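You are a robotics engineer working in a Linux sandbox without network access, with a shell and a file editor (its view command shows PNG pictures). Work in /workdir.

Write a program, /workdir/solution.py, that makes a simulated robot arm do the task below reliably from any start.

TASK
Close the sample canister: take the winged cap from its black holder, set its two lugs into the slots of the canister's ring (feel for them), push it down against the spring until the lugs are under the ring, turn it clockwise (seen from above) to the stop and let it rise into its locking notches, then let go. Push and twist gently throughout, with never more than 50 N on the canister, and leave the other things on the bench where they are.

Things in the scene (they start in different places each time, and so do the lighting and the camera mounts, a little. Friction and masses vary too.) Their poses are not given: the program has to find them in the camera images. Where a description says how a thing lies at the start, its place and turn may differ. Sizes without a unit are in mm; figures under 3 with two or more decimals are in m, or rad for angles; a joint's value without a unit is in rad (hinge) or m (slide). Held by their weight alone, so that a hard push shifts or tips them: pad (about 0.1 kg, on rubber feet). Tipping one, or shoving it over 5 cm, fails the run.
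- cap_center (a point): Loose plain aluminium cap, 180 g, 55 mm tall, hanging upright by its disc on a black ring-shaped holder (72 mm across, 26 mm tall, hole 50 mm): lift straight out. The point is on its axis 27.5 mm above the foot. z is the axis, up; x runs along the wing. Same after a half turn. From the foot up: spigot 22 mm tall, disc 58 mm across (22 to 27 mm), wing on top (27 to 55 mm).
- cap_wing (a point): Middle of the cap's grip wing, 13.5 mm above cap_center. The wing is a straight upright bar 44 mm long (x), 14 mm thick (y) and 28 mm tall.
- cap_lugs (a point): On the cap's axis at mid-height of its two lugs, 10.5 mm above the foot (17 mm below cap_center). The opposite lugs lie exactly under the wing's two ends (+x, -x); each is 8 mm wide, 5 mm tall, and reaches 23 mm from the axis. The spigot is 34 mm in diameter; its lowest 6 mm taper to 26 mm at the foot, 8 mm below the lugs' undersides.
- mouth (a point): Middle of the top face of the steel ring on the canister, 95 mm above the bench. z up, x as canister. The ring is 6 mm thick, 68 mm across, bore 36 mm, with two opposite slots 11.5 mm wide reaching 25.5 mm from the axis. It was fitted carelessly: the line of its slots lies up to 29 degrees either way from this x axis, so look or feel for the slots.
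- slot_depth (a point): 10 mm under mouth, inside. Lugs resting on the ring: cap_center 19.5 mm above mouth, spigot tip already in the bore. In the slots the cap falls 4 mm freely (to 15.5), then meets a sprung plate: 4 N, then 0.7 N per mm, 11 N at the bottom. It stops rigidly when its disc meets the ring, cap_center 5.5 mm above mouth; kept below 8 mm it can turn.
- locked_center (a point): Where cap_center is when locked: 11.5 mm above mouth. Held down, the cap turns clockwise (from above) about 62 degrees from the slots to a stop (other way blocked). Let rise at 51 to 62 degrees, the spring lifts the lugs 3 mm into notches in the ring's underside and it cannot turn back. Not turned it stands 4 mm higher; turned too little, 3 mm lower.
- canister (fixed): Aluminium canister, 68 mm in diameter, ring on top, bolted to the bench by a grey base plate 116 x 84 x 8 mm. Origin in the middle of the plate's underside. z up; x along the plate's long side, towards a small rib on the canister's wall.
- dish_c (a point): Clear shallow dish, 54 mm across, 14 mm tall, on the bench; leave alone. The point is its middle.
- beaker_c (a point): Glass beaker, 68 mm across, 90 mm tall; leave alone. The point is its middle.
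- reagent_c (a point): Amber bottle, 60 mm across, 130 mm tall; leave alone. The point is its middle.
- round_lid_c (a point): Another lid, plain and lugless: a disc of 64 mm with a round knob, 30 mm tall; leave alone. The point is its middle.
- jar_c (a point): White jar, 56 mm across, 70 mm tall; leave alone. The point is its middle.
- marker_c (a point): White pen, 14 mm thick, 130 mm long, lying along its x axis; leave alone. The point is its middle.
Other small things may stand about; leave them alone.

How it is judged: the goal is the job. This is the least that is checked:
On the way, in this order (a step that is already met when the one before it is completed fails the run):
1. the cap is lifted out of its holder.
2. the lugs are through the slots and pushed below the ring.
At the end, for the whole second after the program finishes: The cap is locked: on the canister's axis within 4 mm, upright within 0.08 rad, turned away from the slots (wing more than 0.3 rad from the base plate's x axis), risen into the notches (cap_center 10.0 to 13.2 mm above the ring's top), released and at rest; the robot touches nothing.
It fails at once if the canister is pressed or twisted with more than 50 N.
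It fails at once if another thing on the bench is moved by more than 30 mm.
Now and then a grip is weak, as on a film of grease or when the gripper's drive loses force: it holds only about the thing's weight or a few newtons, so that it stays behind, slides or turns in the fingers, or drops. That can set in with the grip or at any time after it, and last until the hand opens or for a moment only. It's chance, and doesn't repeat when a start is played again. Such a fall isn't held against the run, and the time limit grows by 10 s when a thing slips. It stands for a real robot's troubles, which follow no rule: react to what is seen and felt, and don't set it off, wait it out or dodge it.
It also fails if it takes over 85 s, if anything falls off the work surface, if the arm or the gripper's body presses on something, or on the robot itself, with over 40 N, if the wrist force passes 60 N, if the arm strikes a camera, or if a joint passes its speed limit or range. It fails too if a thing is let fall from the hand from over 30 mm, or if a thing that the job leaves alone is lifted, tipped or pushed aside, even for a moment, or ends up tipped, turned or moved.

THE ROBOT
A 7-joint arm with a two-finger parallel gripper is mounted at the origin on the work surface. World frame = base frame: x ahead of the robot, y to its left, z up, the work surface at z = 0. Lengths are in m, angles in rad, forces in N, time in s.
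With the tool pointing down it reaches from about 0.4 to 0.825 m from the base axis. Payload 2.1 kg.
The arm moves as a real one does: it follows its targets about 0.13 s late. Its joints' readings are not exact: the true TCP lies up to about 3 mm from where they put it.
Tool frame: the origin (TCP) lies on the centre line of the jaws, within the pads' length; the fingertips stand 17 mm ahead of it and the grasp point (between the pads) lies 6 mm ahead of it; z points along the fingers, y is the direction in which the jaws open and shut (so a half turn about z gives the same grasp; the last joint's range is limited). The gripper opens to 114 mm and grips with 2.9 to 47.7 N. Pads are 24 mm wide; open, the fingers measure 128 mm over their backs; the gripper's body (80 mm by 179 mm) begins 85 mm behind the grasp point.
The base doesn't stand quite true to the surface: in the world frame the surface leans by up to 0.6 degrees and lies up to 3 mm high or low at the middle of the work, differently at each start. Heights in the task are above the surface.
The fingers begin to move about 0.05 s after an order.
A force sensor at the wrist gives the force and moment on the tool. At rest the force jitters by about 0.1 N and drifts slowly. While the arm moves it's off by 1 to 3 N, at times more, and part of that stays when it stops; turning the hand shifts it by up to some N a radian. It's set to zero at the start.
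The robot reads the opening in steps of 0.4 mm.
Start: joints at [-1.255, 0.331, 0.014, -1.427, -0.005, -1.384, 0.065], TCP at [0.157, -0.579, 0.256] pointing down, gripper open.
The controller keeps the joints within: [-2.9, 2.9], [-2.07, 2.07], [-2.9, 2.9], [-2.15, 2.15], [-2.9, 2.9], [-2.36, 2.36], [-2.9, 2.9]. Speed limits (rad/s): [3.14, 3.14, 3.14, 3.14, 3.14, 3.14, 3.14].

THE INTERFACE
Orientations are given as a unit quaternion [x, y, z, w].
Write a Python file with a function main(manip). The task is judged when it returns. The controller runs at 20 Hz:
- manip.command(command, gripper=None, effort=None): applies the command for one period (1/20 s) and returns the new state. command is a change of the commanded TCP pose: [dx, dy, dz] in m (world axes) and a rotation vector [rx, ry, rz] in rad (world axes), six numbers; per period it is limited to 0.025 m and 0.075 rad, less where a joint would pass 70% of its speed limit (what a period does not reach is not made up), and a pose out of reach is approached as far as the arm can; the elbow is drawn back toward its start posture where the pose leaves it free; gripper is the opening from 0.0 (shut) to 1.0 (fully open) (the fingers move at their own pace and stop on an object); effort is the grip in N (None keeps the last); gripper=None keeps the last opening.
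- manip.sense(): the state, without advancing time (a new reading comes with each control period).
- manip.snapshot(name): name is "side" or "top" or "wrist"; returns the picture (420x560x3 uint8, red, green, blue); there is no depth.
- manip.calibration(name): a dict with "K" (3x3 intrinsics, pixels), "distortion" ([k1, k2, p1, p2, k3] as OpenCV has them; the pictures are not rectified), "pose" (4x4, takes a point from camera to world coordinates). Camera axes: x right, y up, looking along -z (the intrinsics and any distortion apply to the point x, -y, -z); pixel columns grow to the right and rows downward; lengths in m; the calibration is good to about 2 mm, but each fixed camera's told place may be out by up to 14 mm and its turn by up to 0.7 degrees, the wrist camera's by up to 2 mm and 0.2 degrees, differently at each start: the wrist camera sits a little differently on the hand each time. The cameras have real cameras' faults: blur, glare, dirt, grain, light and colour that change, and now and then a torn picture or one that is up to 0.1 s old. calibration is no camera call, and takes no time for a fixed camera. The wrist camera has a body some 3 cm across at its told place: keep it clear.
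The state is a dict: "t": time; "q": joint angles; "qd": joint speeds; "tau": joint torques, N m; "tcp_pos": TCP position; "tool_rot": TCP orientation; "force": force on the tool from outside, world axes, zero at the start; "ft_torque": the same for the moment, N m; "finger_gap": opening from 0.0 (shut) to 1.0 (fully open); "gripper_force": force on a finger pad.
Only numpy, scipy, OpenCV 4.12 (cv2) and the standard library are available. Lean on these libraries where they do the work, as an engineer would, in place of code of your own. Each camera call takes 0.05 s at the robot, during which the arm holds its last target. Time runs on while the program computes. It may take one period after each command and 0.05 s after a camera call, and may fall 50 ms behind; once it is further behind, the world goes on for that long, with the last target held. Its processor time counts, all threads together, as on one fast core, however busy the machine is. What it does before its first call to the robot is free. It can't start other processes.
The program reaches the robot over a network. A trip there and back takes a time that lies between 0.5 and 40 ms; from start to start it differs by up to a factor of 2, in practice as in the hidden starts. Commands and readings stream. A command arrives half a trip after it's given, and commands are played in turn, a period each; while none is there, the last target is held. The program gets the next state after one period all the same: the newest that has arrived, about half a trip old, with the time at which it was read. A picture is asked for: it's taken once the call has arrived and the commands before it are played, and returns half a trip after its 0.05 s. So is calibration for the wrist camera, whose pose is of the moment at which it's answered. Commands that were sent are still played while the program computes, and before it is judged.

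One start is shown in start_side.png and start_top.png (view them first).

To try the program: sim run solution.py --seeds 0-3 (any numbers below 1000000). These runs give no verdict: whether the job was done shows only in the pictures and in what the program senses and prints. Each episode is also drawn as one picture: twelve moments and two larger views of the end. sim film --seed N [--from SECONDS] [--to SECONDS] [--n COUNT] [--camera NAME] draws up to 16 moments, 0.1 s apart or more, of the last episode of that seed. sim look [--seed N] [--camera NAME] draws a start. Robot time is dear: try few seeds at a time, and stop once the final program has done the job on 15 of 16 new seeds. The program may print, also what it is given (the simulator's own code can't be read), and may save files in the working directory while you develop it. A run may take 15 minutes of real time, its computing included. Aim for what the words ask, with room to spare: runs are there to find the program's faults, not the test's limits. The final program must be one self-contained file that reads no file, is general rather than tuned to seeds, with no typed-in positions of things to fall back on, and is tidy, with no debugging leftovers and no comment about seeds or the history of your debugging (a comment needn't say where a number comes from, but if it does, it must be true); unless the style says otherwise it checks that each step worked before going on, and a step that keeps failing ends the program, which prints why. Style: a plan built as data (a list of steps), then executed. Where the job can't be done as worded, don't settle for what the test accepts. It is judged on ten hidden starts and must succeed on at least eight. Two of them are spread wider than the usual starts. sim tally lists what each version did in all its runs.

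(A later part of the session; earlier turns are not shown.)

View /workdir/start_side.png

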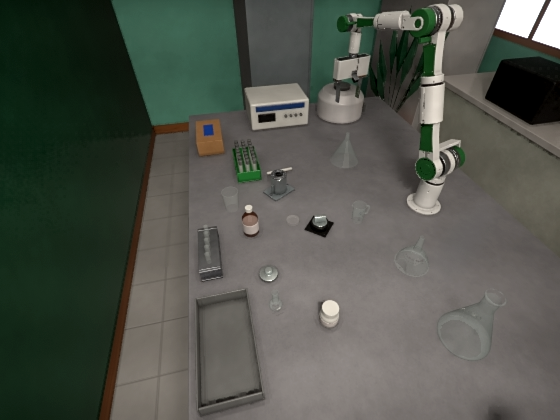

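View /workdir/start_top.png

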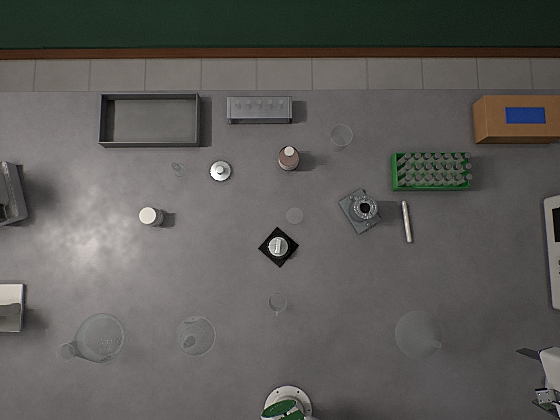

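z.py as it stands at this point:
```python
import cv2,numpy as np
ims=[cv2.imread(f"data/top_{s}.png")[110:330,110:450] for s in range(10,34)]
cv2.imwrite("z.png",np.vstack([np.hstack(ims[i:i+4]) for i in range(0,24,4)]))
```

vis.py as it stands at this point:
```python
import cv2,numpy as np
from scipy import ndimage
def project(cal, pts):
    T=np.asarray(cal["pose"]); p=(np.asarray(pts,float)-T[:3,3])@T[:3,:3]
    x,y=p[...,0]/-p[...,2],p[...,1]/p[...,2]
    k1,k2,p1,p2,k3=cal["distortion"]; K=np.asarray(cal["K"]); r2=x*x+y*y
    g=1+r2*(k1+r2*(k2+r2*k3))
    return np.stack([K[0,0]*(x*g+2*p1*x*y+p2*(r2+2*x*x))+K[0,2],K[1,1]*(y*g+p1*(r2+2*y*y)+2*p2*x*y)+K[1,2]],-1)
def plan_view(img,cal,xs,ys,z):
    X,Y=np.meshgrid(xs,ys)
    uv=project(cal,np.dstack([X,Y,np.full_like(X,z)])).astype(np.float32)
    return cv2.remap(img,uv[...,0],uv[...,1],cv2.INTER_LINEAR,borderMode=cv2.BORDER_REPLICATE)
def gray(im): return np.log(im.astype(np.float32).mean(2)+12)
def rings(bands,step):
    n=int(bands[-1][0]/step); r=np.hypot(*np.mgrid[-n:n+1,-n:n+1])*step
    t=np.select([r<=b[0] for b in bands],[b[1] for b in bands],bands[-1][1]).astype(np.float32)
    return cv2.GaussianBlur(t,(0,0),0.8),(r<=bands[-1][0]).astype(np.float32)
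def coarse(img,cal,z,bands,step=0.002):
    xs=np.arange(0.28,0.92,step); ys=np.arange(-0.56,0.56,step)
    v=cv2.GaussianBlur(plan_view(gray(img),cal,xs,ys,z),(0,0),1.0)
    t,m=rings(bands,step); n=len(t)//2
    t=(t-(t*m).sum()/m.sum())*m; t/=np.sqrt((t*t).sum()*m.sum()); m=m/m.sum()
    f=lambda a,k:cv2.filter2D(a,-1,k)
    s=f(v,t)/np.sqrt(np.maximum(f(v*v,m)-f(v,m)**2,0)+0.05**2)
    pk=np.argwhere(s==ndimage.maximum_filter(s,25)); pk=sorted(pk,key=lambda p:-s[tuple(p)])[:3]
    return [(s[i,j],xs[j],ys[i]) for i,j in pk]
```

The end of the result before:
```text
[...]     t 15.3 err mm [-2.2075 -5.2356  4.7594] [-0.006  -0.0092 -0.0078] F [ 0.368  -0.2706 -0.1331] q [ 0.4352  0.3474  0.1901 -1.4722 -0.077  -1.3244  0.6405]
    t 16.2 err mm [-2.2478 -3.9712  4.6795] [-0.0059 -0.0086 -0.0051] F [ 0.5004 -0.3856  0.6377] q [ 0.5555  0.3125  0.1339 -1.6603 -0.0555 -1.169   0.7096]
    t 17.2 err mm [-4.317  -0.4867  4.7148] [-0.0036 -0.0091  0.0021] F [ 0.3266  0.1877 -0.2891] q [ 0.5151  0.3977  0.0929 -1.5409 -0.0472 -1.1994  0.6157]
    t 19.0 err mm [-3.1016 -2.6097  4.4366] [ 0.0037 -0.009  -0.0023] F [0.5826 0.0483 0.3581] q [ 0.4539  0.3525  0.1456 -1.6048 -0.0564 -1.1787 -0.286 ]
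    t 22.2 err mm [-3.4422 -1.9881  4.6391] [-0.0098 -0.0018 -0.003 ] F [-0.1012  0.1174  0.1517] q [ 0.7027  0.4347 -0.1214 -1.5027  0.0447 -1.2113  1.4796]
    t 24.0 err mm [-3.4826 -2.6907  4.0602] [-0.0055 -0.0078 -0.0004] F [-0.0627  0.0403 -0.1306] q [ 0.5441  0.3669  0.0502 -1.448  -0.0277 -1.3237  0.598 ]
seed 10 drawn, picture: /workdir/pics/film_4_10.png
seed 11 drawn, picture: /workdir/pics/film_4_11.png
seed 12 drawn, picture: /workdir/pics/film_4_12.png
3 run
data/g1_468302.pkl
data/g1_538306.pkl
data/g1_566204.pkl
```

```bash
cd /workdir; cat > z.py <<'E'
import cv2,numpy as np,pickle,glob
D=[pickle.load(open(f,"rb")) for f in sorted(glob.glob("data/g1*.pkl"))]
cv2.imwrite("z.png",np.vstack([np.hstack([d["views"][i][1][...,::-1] for d in D]) for i in (0,2,4,7)]))
from scipy.spatial.transform import Rotation as Rot
np.set_printoptions(precision=4,suppress=True)
for d in D:
  for nm,im,cal,s in d["views"][:4]:
    R=Rot.from_quat(s["tool_rot"]); print(R.inv().apply(cal["pose"][:3,3]-s["tcp_pos"]),(R.inv()*Rot.from_matrix(cal["pose"][:3,:3])).as_rotvec(), cal["K"][0], cal["distortion"][0])
E
python3 z.py
```

View /workdir/z.png

```text
[ 0.0661  0.0178 -0.1636] [2.1043 2.1024 0.2362] [388.4125   0.     283.1575] 0.1572
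[ 0.0661  0.0178 -0.1636] [2.1043 2.1024 0.2362] [388.4125   0.     283.1575] 0.1572
[ 0.0661  0.0178 -0.1636] [2.1043 2.1024 0.2361] [388.4125   0.     283.1575] 0.1572
[ 0.0661  0.0178 -0.1636] [2.1044 2.1024 0.2362] [388.4125   0.     283.1575] 0.1572
[ 0.0661  0.0178 -0.1636] [2.1043 2.1023 0.2362] [388.4125   0.     283.1575] 0.1572
[ 0.0661  0.0178 -0.1636] [2.1043 2.1024 0.2362] [388.4125   0.     283.1575] 0.1572
[ 0.0661  0.0178 -0.1636] [2.1043 2.1024 0.2362] [388.4125   0.     283.1575] 0.1572
[ 0.0661  0.0178 -0.1636] [2.1043 2.1024 0.2362] [388.4125   0.     283.1575] 0.1572
[ 0.0661  0.0178 -0.1636] [2.1043 2.1024 0.2362] [388.4125   0.     283.1575] 0.1572
[ 0.0661  0.0178 -0.1636] [2.1043 2.1024 0.2362] [388.4125   0.     283.1575] 0.1572
[ 0.0661  0.0178 -0.1636] [2.1043 2.1024 0.2362] [388.4125   0.     283.1575] 0.1572
[ 0.0661  0.0178 -0.1636] [2.1043 2.1024 0.2362] [388.4125   0.     283.1575] 0.1572
```

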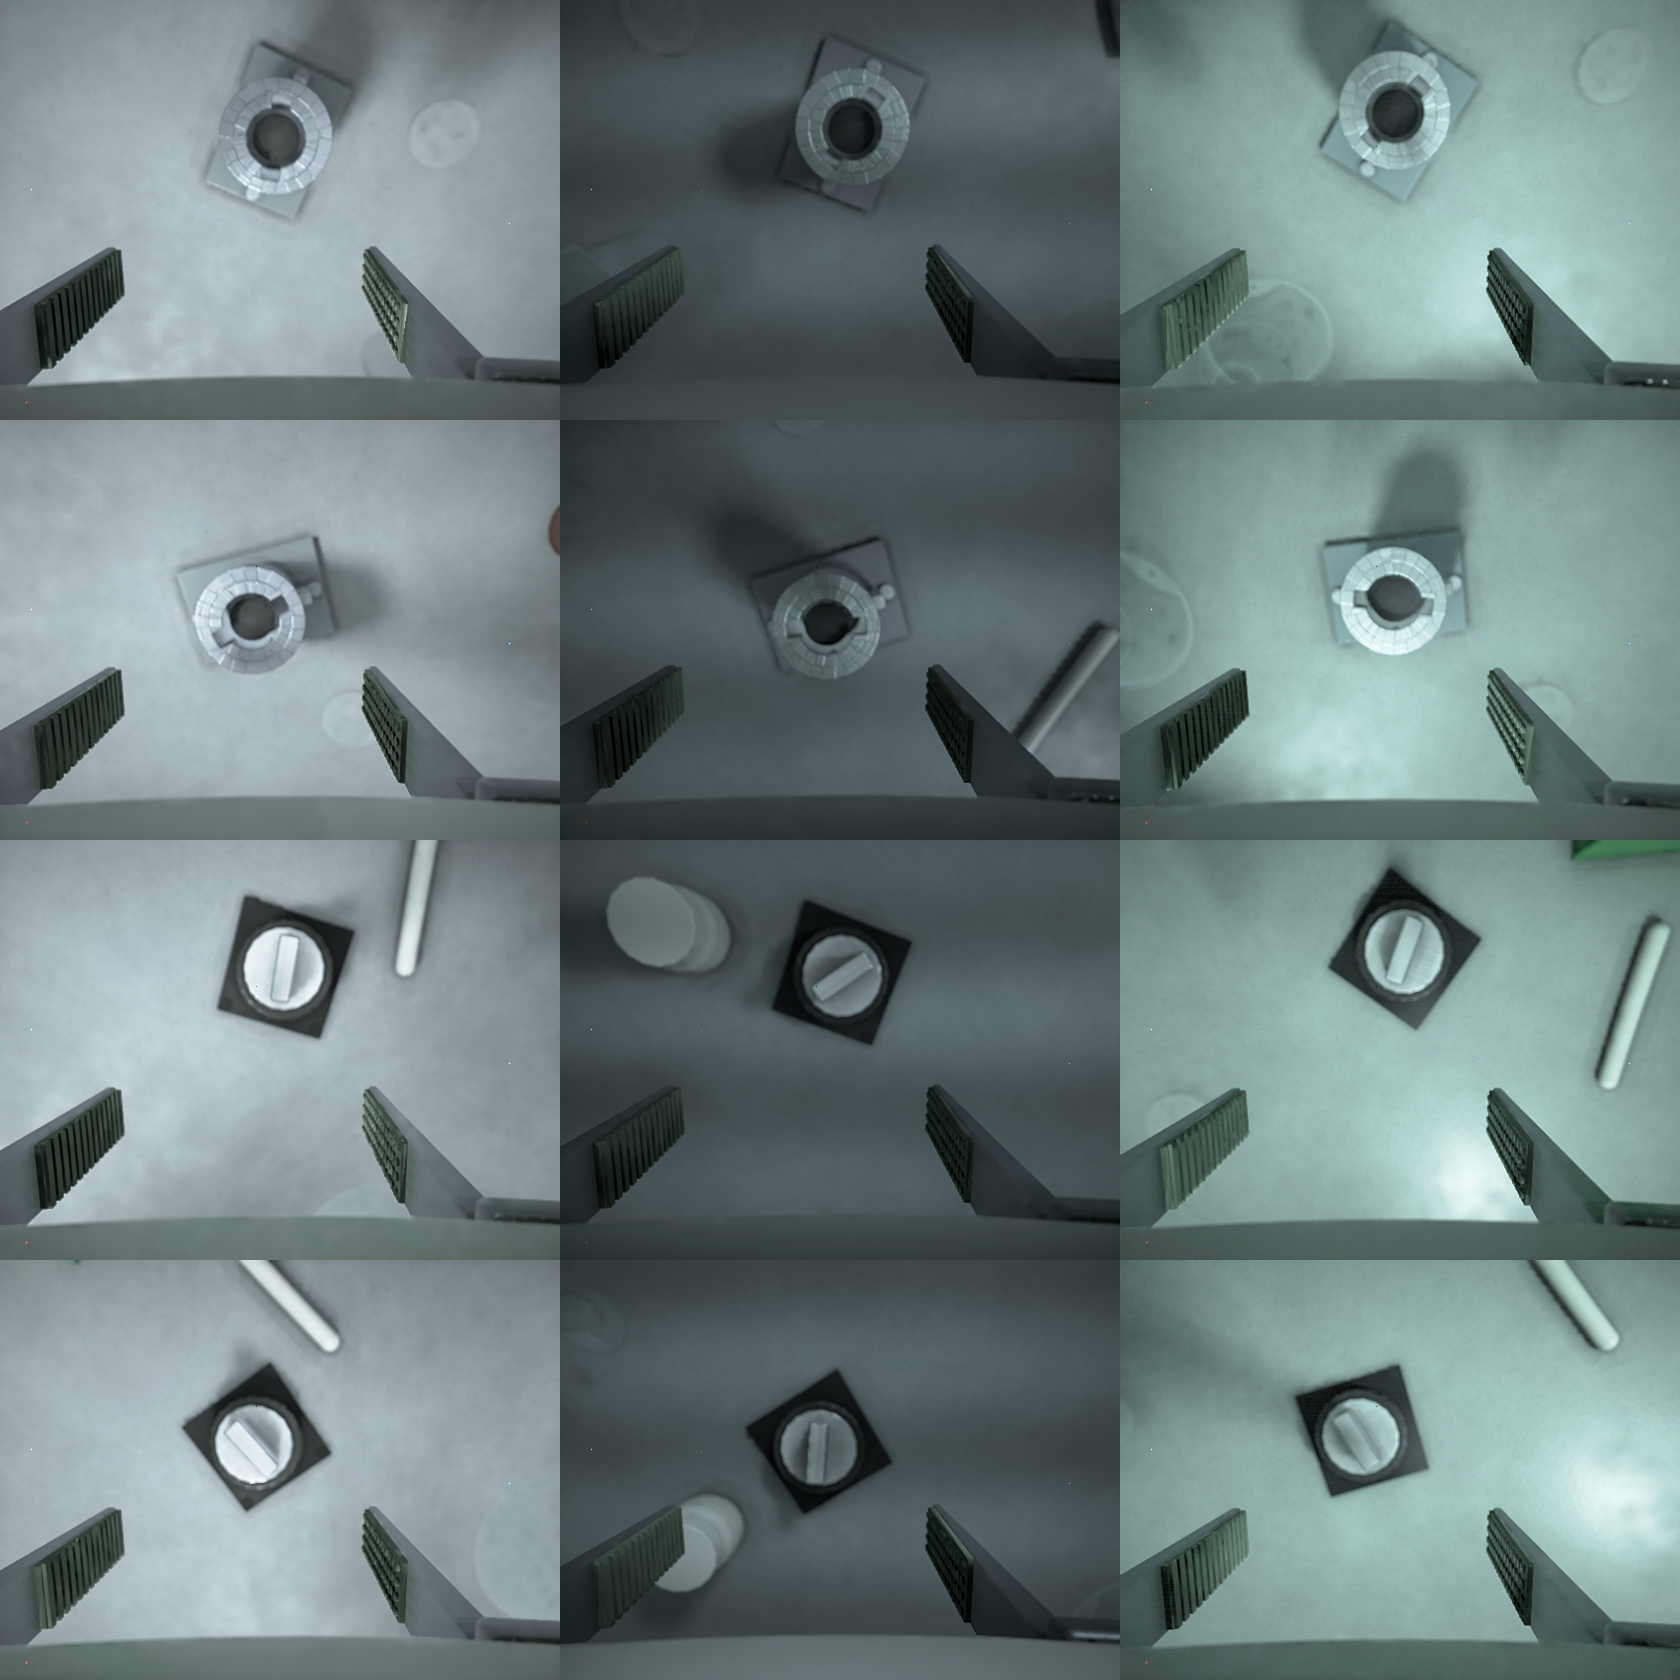

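```bash
cd /workdir; cat > z.py <<'E'
from vis import *
import pickle,glob
D=[pickle.load(open(f,"rb")) for f in sorted(glob.glob("data/g1*.pkl"))]
rows=[]
for k in ("can","cap"):
 for d in D:
  r=[]
  for nm,im,cal,s in d["views"]:
    if nm!=k: continue
    c=d[nm]; g=np.arange(-.052,.052,.00035)
    v=plan_view(im,cal,c[0]+g,c[1]+g,0.095 if nm=="can" else 0.035)
    r.append(cv2.normalize(v,None,0,255,cv2.NORM_MINMAX)[...,::-1])
  rows.append(np.hstack(r))
cv2.imwrite("z.png",np.vstack(rows))
E
python3 z.py
```

View /workdir/z.png

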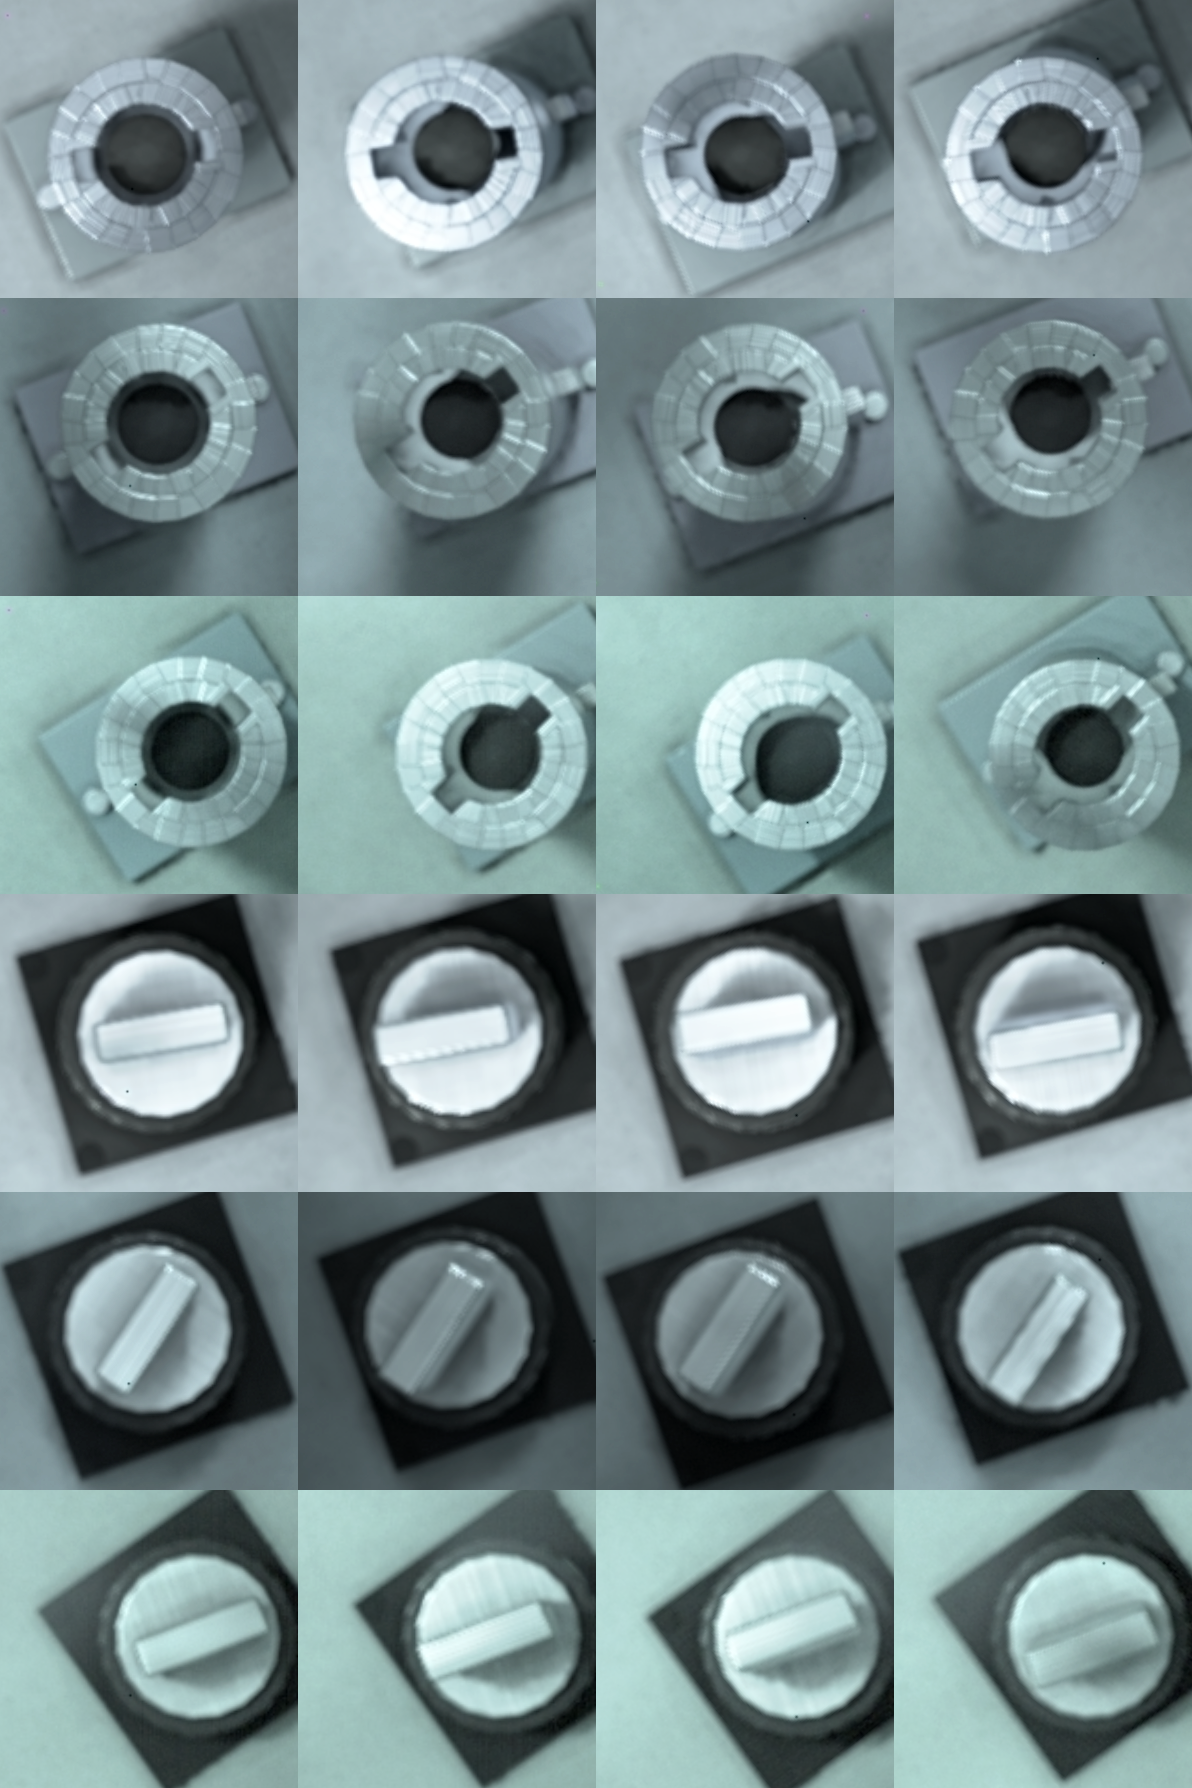

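```bash
cd /workdir; cat > vision.py <<'E'
"""Close the bayonet canister: find cap and canister, seat the cap by feel, push, turn, let go."""
from collections import namedtuple

import cv2
import numpy as np
from scipy import ndimage, optimize
from scipy.spatial.transform import Rotation

# ---------------------------------------------------------------- geometry (m, rad)
MOUTH_HEIGHT = 0.095
RING_RADIUS, BORE_RADIUS = 0.034, 0.018
SLOT_HALF_WIDTH, SLOT_REACH = 0.00575, 0.0255
DISC_RADIUS = 0.029
DISC_IN_HOLDER = 0.035
WING_HALF_LENGTH, WING_HALF_WIDTH, WING_HEIGHT = 0.022, 0.007, 0.028

# ---------------------------------------------------------------- vision
View = namedtuple("View", "image calibration")
# Points on an edge, the normals towards its brighter side, and whether that side is certain.
Edge = namedtuple("Edge", "points normals signed")
# `bands`: (outer radius, brightness) from the middle out. `rim` fixes the place, `marks` the turn.
Model = namedtuple("Model", "bands rim marks")
Sighting = namedtuple("Sighting", "point yaw rim_score mark_score")


def about_z(angle):
    return Rotation.from_rotvec([0.0, 0.0, angle])


def arc(radius, angles, sense, signed):
    out = np.c_[np.cos(angles), np.sin(angles), np.zeros_like(angles)]
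    return Edge(radius * out, sense * out, signed)


def mirrored_lines(start, end, normal, count, signed):
    """A straight edge and its mirror images in the x and y axes."""
    mirrors = np.array([[1, 1, 1], [1, -1, 1], [-1, 1, 1], [-1, -1, 1]])
    points = np.vstack([np.linspace(start, end, count) * m for m in mirrors])
    return Edge(points, np.repeat(mirrors * normal, count, axis=0), signed)


FULL_TURN = np.linspace(0, 2 * np.pi, 90, endpoint=False)
RING = Model(
    bands=[(BORE_RADIUS, 0.0), (RING_RADIUS, 1.0), (0.044, 0.65)],
    rim=[arc(RING_RADIUS, FULL_TURN, -1, False), arc(BORE_RADIUS, FULL_TURN[::2], 1, True)],
    marks=[mirrored_lines((0.0185, SLOT_HALF_WIDTH, 0), (0.0245, SLOT_HALF_WIDTH, 0), (0, 1, 0), 6, True),
           mirrored_lines((SLOT_REACH, 0.0005, 0), (SLOT_REACH, 0.0048, 0), (1, 0, 0), 4, True)])
CAP = Model(
    bands=[(DISC_RADIUS, 1.0), (0.044, 0.0), (0.052, 0.2), (0.075, 0.7)],
    rim=[arc(DISC_RADIUS, FULL_TURN, -1, True)],
    marks=[mirrored_lines((0.001, WING_HALF_WIDTH, WING_HEIGHT), (0.020, WING_HALF_WIDTH, WING_HEIGHT),
                          (0, -1, 0), 12, True),
           mirrored_lines((WING_HALF_LENGTH, 0.001, WING_HEIGHT), (WING_HALF_LENGTH, 0.005, WING_HEIGHT),
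                          (-1, 0, 0), 3, True)])


def make_view(pictures, calibration):
    """The median of several pictures, as log brightness, so that contrast is the same in any light."""
    grey = np.median([cv2.cvtColor(p, cv2.COLOR_RGB2GRAY) for p in pictures], axis=0)
    image = cv2.GaussianBlur(np.log(grey + 12).astype(np.float32), (0, 0), 0.7)
    return View(image, {key: np.asarray(calibration[key], float) for key in ("K", "distortion", "pose")})


def brightness_at(view, points):
    """What the view shows at world points (any shape ending in 3)."""
    pose, K = view.calibration["pose"], view.calibration["K"]
    k1, k2, p1, p2, k3 = view.calibration["distortion"]
    local = (points - pose[:3, 3]) @ pose[:3, :3]
    x, y = -local[..., 0] / local[..., 2], local[..., 1] / local[..., 2]
    r2 = x * x + y * y
    radial = 1 + r2 * (k1 + r2 * (k2 + r2 * k3))
    column = K[0, 0] * (x * radial + 2 * p1 * x * y + p2 * (r2 + 2 * x * x)) + K[0, 2]
    row = K[1, 1] * (y * radial + p1 * (r2 + 2 * y * y) + 2 * p2 * x * y) + K[1, 2]
    return ndimage.map_coordinates(view.image, [row, column], order=1, mode="nearest")


def match_bands(view, bands, middle, half_size, step):
    """Places in a level window where concentric bands correlate with the view: [(score, point)], best first."""
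    xs, ys = (np.arange(m - h, m + h, step) for m, h in zip(middle, half_size))
    grid = np.stack(np.broadcast_arrays(xs[None, :], ys[:, None], middle[2]), axis=-1)
    plan = cv2.GaussianBlur(brightness_at(view, grid), (0, 0), 1.0)
    n = int(bands[-1][0] / step)
    radius = np.hypot(*np.mgrid[-n:n + 1, -n:n + 1]) * step
    mask = (radius <= bands[-1][0]).astype(np.float32)
    template = np.select([radius <= r for r, _ in bands], [b for _, b in bands], bands[-1][1])
    template = cv2.GaussianBlur(template.astype(np.float32), (0, 0), 0.8)
    template = (template - np.average(template, weights=mask)) * mask
    template /= np.sqrt((template ** 2).sum() * mask.sum())
    mask /= mask.sum()
    variance = cv2.filter2D(plan * plan, -1, mask) - cv2.filter2D(plan, -1, mask) ** 2
    score = cv2.filter2D(plan, -1, template) / np.sqrt(np.maximum(variance, 0) + 0.05 ** 2)
    peaks = np.argwhere(score == ndimage.maximum_filter(score, int(0.05 / step)))
    return sorted(((score[i, j], grid[i, j]) for i, j in peaks), key=lambda peak: -peak[0])


def edge_score(view, edges, origins, turns, reach=0.0007):
    """How well edges show (0 to 1) for each of a batch of origins (n, 3) and rotation matrices (n, 3, 3)."""
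    scores = []
    for edge in edges:
        points = origins[..., None, :] + edge.points @ np.swapaxes(turns, -1, -2)
        offset = reach * edge.normals @ np.swapaxes(turns, -1, -2)
        step = brightness_at(view, points + offset) - brightness_at(view, points - offset)
        step = np.maximum(step, 0) if edge.signed else np.abs(step)
        scores.append(np.sqrt(step + 0.02) - np.sqrt(0.02))
    return np.concatenate(scores, axis=-1).mean(axis=-1)


def refine(score, start, steps):
    """Climb from `start` to the nearest maximum of `score`."""
    steps = np.asarray(steps, float)
    simplex = np.vstack([np.zeros(len(steps)), np.eye(len(steps))])
    best = optimize.minimize(lambda u: -score(start + u * steps), simplex[0], method="Nelder-Mead",
                             options=dict(initial_simplex=simplex, xatol=0.03, fatol=1e-4))
    return start + best.x * steps, -best.fun


HALF_TURN_YAWS = np.radians(np.arange(-90, 90, 0.5))
HALF_TURN_MATRICES = Rotation.from_euler("z", HALF_TURN_YAWS[:, None]).as_matrix()


def fit_rim(view, model, guess):
    """The middle of the model's rim, on the level of `guess` and within some 6 mm of it, and its score."""
    span = np.arange(-0.006, 0.0061, 0.0008)
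    origins = guess + np.stack(np.meshgrid(span, span, [0.0]), axis=-1).reshape(-1, 3)
    start = origins[np.argmax(edge_score(view, model.rim, origins, np.eye(3), reach=0.001))]
    fit, score = refine(lambda p: edge_score(view, model.rim, np.r_[p[:2], guess[2]], p[2] * np.eye(3)),
                        np.r_[start[:2], 1.0], [0.0005, 0.0005, 0.015])
    return np.r_[fit[:2], guess[2]], score, fit[2]
E
cat > t2.py <<'E'
from vision import *
import pickle,glob,time
np.set_printoptions(precision=1,suppress=True)
for f in sorted(glob.glob("data/g1*.pkl")):
  d=pickle.load(open(f,"rb"))
  for nm,im,cal,s in d["views"]:
    t=time.time()
    v=make_view([im],cal); M=RING if nm=="can" else CAP
    g=np.r_[d[nm],0.095 if nm=="can" else 0.035]
    sc,p0=match_bands(v,M.bands,g,(.09,.09),0.0015)[0]
    p,rs,scale=fit_rim(v,M,p0)
    ms=edge_score(v,M.marks,p,HALF_TURN_MATRICES*scale); i=ms.argmax()
    far=np.abs((HALF_TURN_YAWS-HALF_TURN_YAWS[i]+np.pi/2)%np.pi-np.pi/2)>0.2
    dist=cal["pose"][2,3]-p[2]
    print(nm,"%.2f"%sc,(p0-p)[:2]*1e3,p*1e3,"rim %.2f dz %.1f yaw %.1f ms %.2f 2nd %.2f  %.3fs"%(rs,dist*(1-1/scale)*1e3,np.degrees(HALF_TURN_YAWS[i]),ms[i],ms[far].max(),time.time()-t))
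E
python3 t2.py
```

```text
can 0.79 [-0.3  0.7] [514.8 128.3  95. ] rim 0.34 dz 1.0 yaw -9.0 ms 0.18 2nd 0.10  0.027s
can 0.70 [ 1.2 -0. ] [514.8 127.5  95. ] rim 0.35 dz 1.2 yaw -9.0 ms 0.59 2nd 0.20  0.019s
can 0.68 [2.5 1.9] [513.5 127.1  95. ] rim 0.31 dz 2.1 yaw -9.0 ms 0.46 2nd 0.16  0.019s
can 0.74 [-0.3 -0.8] [516.3 128.3  95. ] rim 0.34 dz 1.5 yaw -9.0 ms 0.41 2nd 0.14  0.018s
cap 0.80 [0.5 0.2] [ 472.  -305.2   35. ] rim 0.65 dz 0.8 yaw -16.5 ms 0.11 2nd 0.09  0.016s
cap 0.75 [ 0.4 -0.4] [ 472.1 -306.1   35. ] rim 0.61 dz 2.7 yaw -6.5 ms 0.21 2nd 0.17  0.017s
cap 0.80 [-0.2  1.1] [ 471.2 -306.1   35. ] rim 0.62 dz 1.4 yaw -8.5 ms 0.24 2nd 0.18  0.017s
cap 0.74 [-0.6 -1.5] [ 473.1 -306.5   35. ] rim 0.61 dz 1.9 yaw -18.0 ms 0.15 2nd 0.10  0.017s
can 0.87 [-0.3 -0.6] [ 423.3 -148.4   95. ] rim 0.41 dz 2.5 yaw -35.0 ms 0.23 2nd 0.13  0.021s
can 0.76 [ 6.2 -3.4] [ 421.3 -148.6   95. ] rim 0.24 dz -0.1 yaw -35.5 ms 0.33 2nd 0.14  0.024s
can 0.76 [ 1.5 -0.3] [ 421.5 -148.7   95. ] rim 0.31 dz 3.1 yaw -36.0 ms 0.30 2nd 0.14  0.022s
can 0.83 [ 2.4 -3.7] [ 422.1 -149.8   95. ] rim 0.27 dz 3.6 yaw -34.5 ms 0.33 2nd 0.18  0.021s
cap 0.82 [0.5 1.1] [537.5 301.9  35. ] rim 0.67 dz 2.9 yaw -62.0 ms 0.17 2nd 0.15  0.019s
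cap 0.81 [ 1.  -0.5] [538.5 300.5  35. ] rim 0.64 dz 3.8 yaw -63.5 ms 0.21 2nd 0.21  0.016s
cap 0.73 [0.4 0.8] [536.1 303.7  35. ] rim 0.65 dz 3.7 yaw -64.5 ms 0.15 2nd 0.14  0.017s
cap 0.82 [0.7 0.3] [537.3 301.2  35. ] rim 0.65 dz 2.4 yaw -63.0 ms 0.22 2nd 0.22  0.019s
can 0.86 [-1.2 -0.8] [410.7 148.3  95. ] rim 0.38 dz -4.7 yaw -44.5 ms 0.38 2nd 0.14  0.021s
can 0.78 [ 1.  -1.6] [411.5 149.1  95. ] rim 0.36 dz -4.5 yaw -45.0 ms 0.55 2nd 0.17  0.020s
can 0.78 [-1.1 -0.1] [412.1 149.1  95. ] rim 0.41 dz -3.8 yaw -45.0 ms 0.44 2nd 0.13  0.021s
can 0.75 [-0.8 -2. ] [410.3 149.5  95. ] rim 0.33 dz -3.5 yaw -45.0 ms 0.33 2nd 0.13  0.021s
cap 0.73 [-0.5 -0.7] [ 583.  -204.8   35. ] rim 0.62 dz -2.4 yaw -26.5 ms 0.15 2nd 0.15  0.018s
cap 0.69 [ 0.  -0.4] [ 584.  -205.1   35. ] rim 0.57 dz -2.6 yaw -25.5 ms 0.20 2nd 0.20  0.018s
cap 0.69 [1.3 0.7] [ 584.2 -204.7   35. ] rim 0.55 dz -2.3 yaw -13.0 ms 0.16 2nd 0.11  0.016s
cap 0.70 [-0.1 -0.5] [ 582.6 -205.    35. ] rim 0.58 dz -2.5 yaw -25.5 ms 0.13 2nd 0.10  0.017s
```

```bash
cd /workdir; cat >> vision.py <<'E'


def wing_scores(view, point, turns):
    """For each turn, how strongly straight edges run along a wing standing on the disc at `point`."""
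    along, across = np.meshgrid(np.arange(-0.018, 0.0181, 0.002), np.arange(-0.0095, 0.0096, 0.0005))
    patch = np.stack([along, across, np.full_like(along, WING_HEIGHT - 0.002)], axis=-1)
    seen = brightness_at(view, point + patch @ np.swapaxes(turns, -1, -2)[:, None])
    slope = np.tanh((seen[:, 2:] - seen[:, :-2]) / 0.1)
    return (slope.mean(axis=-1) ** 2).mean(axis=-1)
E
sed -i 's/ms=edge_score(v,M.marks,p,HALF_TURN_MATRICES\*scale);/ms=edge_score(v,M.marks,p,HALF_TURN_MATRICES*scale) if nm=="can" else wing_scores(v,p,HALF_TURN_MATRICES);/' t2.py; python3 t2.py | grep cap
```

```text
cap 0.80 [0.5 0.2] [ 472.  -305.2   35. ] rim 0.65 dz 0.8 yaw -9.5 ms 0.20 2nd 0.03  0.051s
cap 0.75 [ 0.4 -0.4] [ 472.1 -306.1   35. ] rim 0.61 dz 2.7 yaw -11.5 ms 0.19 2nd 0.05  0.035s
cap 0.80 [-0.2  1.1] [ 471.2 -306.1   35. ] rim 0.62 dz 1.4 yaw -11.0 ms 0.19 2nd 0.04  0.035s
cap 0.74 [-0.6 -1.5] [ 473.1 -306.5   35. ] rim 0.61 dz 1.9 yaw -10.5 ms 0.14 2nd 0.07  0.035s
cap 0.82 [0.5 1.1] [537.5 301.9  35. ] rim 0.67 dz 2.9 yaw -57.0 ms 0.26 2nd 0.07  0.037s
cap 0.81 [ 1.  -0.5] [538.5 300.5  35. ] rim 0.64 dz 3.8 yaw -57.0 ms 0.17 2nd 0.08  0.032s
cap 0.73 [0.4 0.8] [536.1 303.7  35. ] rim 0.65 dz 3.7 yaw -57.0 ms 0.16 2nd 0.07  0.037s
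cap 0.82 [0.7 0.3] [537.3 301.2  35. ] rim 0.65 dz 2.4 yaw -56.5 ms 0.29 2nd 0.06  0.037s
cap 0.73 [-0.5 -0.7] [ 583.  -204.8   35. ] rim 0.62 dz -2.4 yaw -20.5 ms 0.25 2nd 0.07  0.040s
cap 0.69 [ 0.  -0.4] [ 584.  -205.1   35. ] rim 0.57 dz -2.6 yaw -20.5 ms 0.20 2nd 0.07  0.038s
cap 0.69 [1.3 0.7] [ 584.2 -204.7   35. ] rim 0.55 dz -2.3 yaw -20.5 ms 0.19 2nd 0.11  0.039s
cap 0.70 [-0.1 -0.5] [ 582.6 -205.    35. ] rim 0.58 dz -2.5 yaw -19.0 ms 0.11 2nd 0.04  0.040s
```

```bash
cd /workdir; cat > e1.py <<'E'
import pickle
np.set_printoptions(precision=2,suppress=True,linewidth=200)
LOG=[];PICS=[]
def down(yaw): return about_z(yaw)*Rotation.from_euler("x",np.pi)
def wrap(a,p=np.pi): return (a+p/2)%p-p/2
class A:
    def __init__(s,m):
        s.m=m; s.s=m.sense(); s.p=np.array(s.s["tcp_pos"]); s.R=Rotation.from_quat(s.s["tool_rot"]); s.tag=""
        s.tp=np.zeros(3); s.tr=Rotation.identity(); s.yaw=np.arctan2(*s.R.apply([1,0,0])[[1,0]]); s.f0=np.zeros(3); s.m0=np.zeros(3)
    def step(s,p,yaw,**k):
        R=s.tr*down(yaw); p=np.array(p,float)
        s.s=s.m.command(np.r_[p-s.p,(R*s.R.inv()).as_rotvec()],**k); s.p=p; s.R=R; s.yaw=yaw
        LOG.append(dict(s.s,cmd=p,yaw=yaw,tag=s.tag,F=s.F,M=s.M))
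    F=property(lambda s:s.s["force"]-s.f0); M=property(lambda s:s.s["ft_torque"]-s.m0)
    def hold(s,n,**k):
        for i in range(n): s.step(s.p,s.yaw,**k)
    def tare(s):
        f=[]
        for i in range(4): s.hold(1); f.append(np.r_[s.s["force"],s.s["ft_torque"]])
        f=np.mean(f,0); s.f0,s.m0=f[:3],f[3:]; print("tare",s.tag,f)
    def move(s,p,yaw,v=0.35,w=1.4,settle=1):
        p=np.array(p);p0=s.p.copy();y0=s.yaw
        n=int(max(np.linalg.norm(p+s.tp-p0)/v,abs(yaw-y0)/w,0.3)*1.5*20)+1
        for i in range(1,n+1):
            u=i/n;u=u*u*(3-2*u); s.step(p0+(p+s.tp-p0)*u,y0+(yaw-y0)*u)
        for k in range(settle):
            s.hold(7)
            if k<settle-1:
                s.tp=s.tp+p-s.s["tcp_pos"]; s.tr=down(yaw)*Rotation.from_quat(s.s["tool_rot"]).inv()*s.tr
                s.step(p+s.tp,yaw)
        print("t %.1f"%s.s["t"],s.tag,"err mm",(s.s["tcp_pos"]-p)*1e3,(Rotation.from_quat(s.s["tool_rot"])*down(yaw).inv()).as_rotvec()*1e3,"F",s.s["force"])
    def view(s):
        ims=[s.m.snapshot("wrist") for i in range(3)]; cal=s.m.calibration("wrist"); PICS.append((s.tag,ims,cal,s.m.sense()))
        return make_view(ims,cal)
def see(a,M,g):
    v=a.view(); sc,p0=match_bands(v,M.bands,g,(.09,.09),0.0015)[0]
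    p,rs,scale=fit_rim(v,M,p0)
    ms=edge_score(v,M.marks,p,HALF_TURN_MATRICES*scale) if M is RING else wing_scores(v,p,HALF_TURN_MATRICES)
    c=v.calibration["pose"][:3,3]
    print("see",p*1e3,"dz",(c[2]-p[2])*(1-1/scale)*1e3,np.degrees(HALF_TURN_YAWS[ms.argmax()]),sc,rs,ms.max())
    return p,HALF_TURN_YAWS[ms.argmax()],c,a.yaw,scale
CAM=np.array([0.066,0.018,0])
def main(m):
  try: run(m)
  finally: pickle.dump((LOG,PICS),open("data/e1_%d.pkl"%(abs(LOG[-1]["cmd"][1])*1000),"wb"))
def run(m):
    a=A(m); v=make_view([m.snapshot("top") for i in range(3)],m.calibration("top"))
    cap=match_bands(v,CAP.bands,(0.6,0,0.035),(.32,.56),.002)[0][1]
    can=match_bands(v,RING.bands,(0.6,0,0.095),(.32,.56),.002)[0][1]
    az=np.arctan2(can[1],can[0]); S=[]; a.tag="ring"
    a.move([*(can-down(az-1.57).apply(CAM))[:2],0.25],az-1.57,settle=0)
    for k in (-1,0,1):
        y=az+k*1.57; p=can-abs(k)*down(y).apply(CAM); a.move([p[0],p[1],0.175],y,settle=1+(k==0)); S.append(see(a,RING,can))
    rows=[];rhs=[]
    for p,_,c,y,sc in S:
        sl=(c-p)[:2]/(c-p)[2]; B=down(y).as_matrix()[:2,:2]
        rows.append(np.c_[np.eye(2),-sl,-B]); rhs.append(p[:2])
    x=np.linalg.lstsq(np.vstack(rows),np.concatenate(rhs),rcond=None); print(x[0]*1e3,np.sqrt(x[1])*1e3); x=x[0]
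    mouth=np.r_[x[:2],0.095+x[2]]; b=np.r_[x[3:],0]; slot=az+wrap(S[1][1]-az)
    a.tag="cap"; az=np.arctan2(cap[1],cap[0]); y=az+1.2; p=cap-down(y).apply(CAM)
    a.move([p[0],p[1],0.175],y); p,w,c,_,sc=see(a,CAP,cap); w=az+wrap(w-az); p=p+down(y).apply(b)
    a.hold(1,gripper=0.35)
    a.move([p[0],p[1],0.175],w,settle=0); a.move([p[0],p[1],0.095],w,settle=2); see(a,CAP,cap)
    a.move([p[0],p[1],0.035+0.017+0.010],w,v=0.1,settle=2); a.tag="touch"; a.tare()
    while a.F[2]<3 and a.s["tcp_pos"][2]>0.04: a.step(a.p-[0,0,0.0003],a.yaw)
    a.hold(8); z=a.s["tcp_pos"][2]; print("touch",z*1e3,a.F)
    a.tag="grip"; a.move([p[0],p[1],z+0.002],w,v=0.05); a.hold(25,gripper=0,effort=40); a.view(); print(a.s["finger_gap"]*114,a.s["gripper_force"],a.F)
    a.tag="lift"; a.move([p[0],p[1],z+0.04],w,v=0.08); a.view(); print(a.F)
    a.move([p[0],p[1],0.19],w,settle=0); a.tag="carry"; a.move([*mouth[:2],0.19],slot,settle=0)
    zz=mouth[2]+0.046
    a.move([*mouth[:2],zz+0.008],slot,v=0.1,settle=3); a.view(); a.tare(); a.tag="insert"
    while a.F[2]<18 and np.linalg.norm(a.F)<25 and a.s["tcp_pos"][2]>zz-0.03:
        a.step(a.p+np.r_[np.clip(a.F[:2],-8,8)*1e-5,-0.0003 if a.s["tcp_pos"][2]<zz-0.004 else -0.0006],a.yaw)
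    a.hold(6); print("bottom",(a.s["tcp_pos"][2]-zz)*1e3,a.F); a.view()
    if a.s["tcp_pos"][2]-zz<-0.016:
        a.tag="ease"
        while a.F[2]>11: a.step(a.p+[0,0,0.0001],a.yaw)
        a.hold(6); a.tag="turn"; y0=a.yaw
        while abs(a.M[2])<0.35 and y0-a.yaw<1.25 and np.linalg.norm(a.F)<30:
            a.step(a.p+np.r_[np.clip(a.F[:2],-8,8)*1e-5,0],a.yaw-(0.02 if y0-a.yaw<0.9 else 0.005))
        a.hold(6); a.tag="back"
        for i in range(10): a.step(a.p,a.yaw+0.007)
        a.tag="rise"
        for i in range(60):
            a.step(a.p+np.r_[np.clip(a.F[:2],-8,8)*1e-5,0.0003],a.yaw)
            if a.F[2]<0: break
        a.hold(6); a.view()
    a.tag="open"; a.hold(15,gripper=0.35); a.move(a.s["tcp_pos"]+[0,0,0.05],a.yaw,v=0.1); a.view()
E
cat vision.py e1.py > run_e1.py; sim run run_e1.py --seeds 13-14; ls data/e1*
```

```text
seed 13: stopped at 42.11 s: the force at the wrist passed 60 N (42.11 s, 0.22 s of it while the program computed)
  peaks (forces smoothed over 0.04 s; joint_speed as a share of its limit): {'wrist_N': 60.26, 'joint_speed': 0.48}
  printed:
    t 3.2 ring err mm [-5.6  -3.57  2.45] [-4.34  5.18  4.86] F [-0.32  0.56  0.25]
    t 4.0 ring err mm [-1.7  -2.83  2.51] [-4.6   5.2  -1.36] F [ 0.15  0.08 -0.14]
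    see [467.78 -76.05  95.  ] dz 0.01220867043604563 -19.0 0.89387727 0.3967211523621838 0.298715480976922
    t 6.6 ring err mm [-0.64  1.49  0.7 ] [-0.53 -1.01  1.27] F [ 0.34 -0.69 -0.08]
    see [469.8  -79.77  95.  ] dz 0.2592811203159631 -20.0 0.7540589 0.289532486164195 0.5426976179715224
    t 8.8 ring err mm [-0.66 -0.26  0.55] [10.02  0.09 -2.8 ] F [ 1.38 -0.44  0.3 ]
    see [470.78 -77.56  95.  ] dz 1.0765445866560504 -19.5 0.91738516 0.42165304986112695 0.3280371872719354
    [468.94 -77.18  -6.23   0.57  -1.85] [0.64]
    t 10.9 cap err mm [-0.01  0.58  0.66] [10.23 -3.32 -1.96] F [ 2.01 -0.03  0.23]
    see [620.08 239.32  35.  ] dz 2.4549909198717415 -51.5 0.7865335 0.621108138127747 0.2652904
    t 13.8 cap err mm [-0.13 -0.3   0.57] [-1.31  4.04 16.06] F [ 0.33 -0.67  0.21]
    t 15.1 cap err mm [-0.6  -0.38  0.29] [-0.12  1.05 -0.15] F [-0.16 -0.18  0.29]
    see [619.09 236.74  35.  ] dz 1.5987726471896222 -51.5 0.5769683 0.46066523217190253 0.088991456
    t 16.5 cap err mm [-0.23 -0.07 -0.77] [-0.53  1.09  0.07] F [ 0.09 -0.02  0.1 ]
    tare touch [ 0.47 -0.13  0.23  0.01  0.01 -0.01]
    touch 47.57779963223759 [-1.98 -0.11  7.94]
    t 20.7 grip err mm [ 0.01  0.05 -1.95] [-0.89  1.53  0.21] F [0.02 0.01 6.31]
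    14.079813281662851 11.205195399521415 [-0.96 -0.2   5.1 ]
    t 23.2 lift err mm [-0.18 -0.05  0.07] [0.04 0.04 0.1 ] F [ 0.03 -0.24 -0.32]
    [-0.44 -0.11 -0.55]
    t 23.9 lift err mm [  0.94   0.32 -15.08] [ 1.11 -3.14  0.01] F [-0.61 -1.24 -0.93]
    t 25.4 carry err mm [2.06 4.1  2.3 ] [ -0.56  -1.23 -12.81] F [-0.42 -0.67 -0.34]
    t 27.3 carry err mm [ 0.36 -0.1   0.2 ] [-0.25 -0.06 -0.06] F [ 0.63 -0.48  0.03]
    tare carry [ 0.49 -0.57  0.13  0.01  0.01  0.  ]
    bottom -30.851699653415096 [0.13 0.08 0.08]
seed 14: ran (45.46 s, 0.28 s of it while the program computed)
  peaks (forces smoothed over 0.04 s; joint_speed as a share of its limit): {'wrist_N': 18.97, 'joint_speed': 0.48}
  printed:
    t 3.1 ring err mm [-7.08 -3.68  4.73] [-7.47  6.59  4.74] F [-0.8  -0.07 -0.98]
    t 3.9 ring err mm [-2.64 -3.32  5.14] [-8.07  5.84 -3.6 ] F [0.01 0.84 0.04]
    see [ 503.93 -114.88   95.  ] dz -1.0206896401089018 39.0 0.8820475 0.4044212374502425 0.37121096458397573
    t 6.5 ring err mm [ 0.56 -0.06  1.32] [-1.08 -5.03 -1.88] F [ 0.21  0.29 -0.14]
    see [ 503.64 -116.64   95.  ] dz 0.34796086337436327 38.5 0.8063117 0.2466458771044021 0.34814213905595015
    t 8.8 ring err mm [ 0.95 -0.66  0.87] [13.68 -1.63 -3.  ] F [ 0.34  0.36 -0.1 ]
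    see [ 504.01 -116.12   95.  ] dz -0.7858783228116717 39.0 0.87168777 0.3968250563931249 0.34764871802292535
    [ 503.91 -115.79   -2.55    0.64   -0.37] [0.63]
    t 11.0 cap err mm [ 0.55 -1.53  1.09] [14.72 -0.26 -5.34] F [ 0.6   1.01 -0.08]
    see [675.72 233.29  35.  ] dz -0.36769133877521015 41.5 0.7615099 0.5381522677642996 0.20264627
    t 12.2 cap err mm [-2.65  1.86  0.5 ] [11.84 -4.36 58.78] F [ 0.37  0.4  -0.88]
    t 13.4 cap err mm [-1.95 -0.09 -1.64] [-2.1   2.85  1.96] F [-0.02  0.05 -0.09]
    see [677.37 234.41  35.  ] dz -0.8284481246712125 41.0 0.54181683 0.4807349881168433 0.112376794
    t 14.9 cap err mm [-0.3  -0.71 -0.61] [-0.68  1.06 -0.59] F [0.21 0.31 0.04]
    tare touch [ 0.25  0.16  0.04  0.04 -0.   -0.  ]
    touch 46.55243072616028 [-0.55  0.1   5.51]
    t 19.2 grip err mm [-0.06 -0.47 -2.  ] [-1.15  0.53  0.05] F [-0.3   0.45  5.62]
    13.699277787563853 43.46268929813505 [-0.75  0.17  6.82]
    t 21.7 lift err mm [-0.27 -0.43 -0.38] [ 0.03  0.9  -0.79] F [ 0.44  0.49 -1.75]
    [ 0.19  0.33 -1.79]
    t 22.4 lift err mm [  0.95  -0.19 -17.21] [ 0.79 -2.74 -0.66] F [-0.24  1.26  0.52]
    t 24.1 carry err mm [2.58 5.45 1.33] [-1.    2.08  2.91] F [ 0.01 -0.34 -2.25]
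    t 26.0 carry err mm [ 0.   -0.01  1.11] [-0.16 -1.72 -0.01] F [ 0.11  0.44 -1.9 ]
    tare carry [ 0.17  0.38 -1.82  0.03 -0.   -0.01]
    bottom -22.647271135514263 [-5.13  1.26 19.59]
    t 43.9 open err mm [-0.13  0.    1.06] [-9.49  2.43 -0.03] F [ 0.28  0.09 -0.39]
seed 13 drawn, picture: /workdir/pics/film_6_13.png
seed 14 drawn, picture: /workdir/pics/film_6_14.png
2 run
data/e1_115.pkl
data/e1_75.pkl
```

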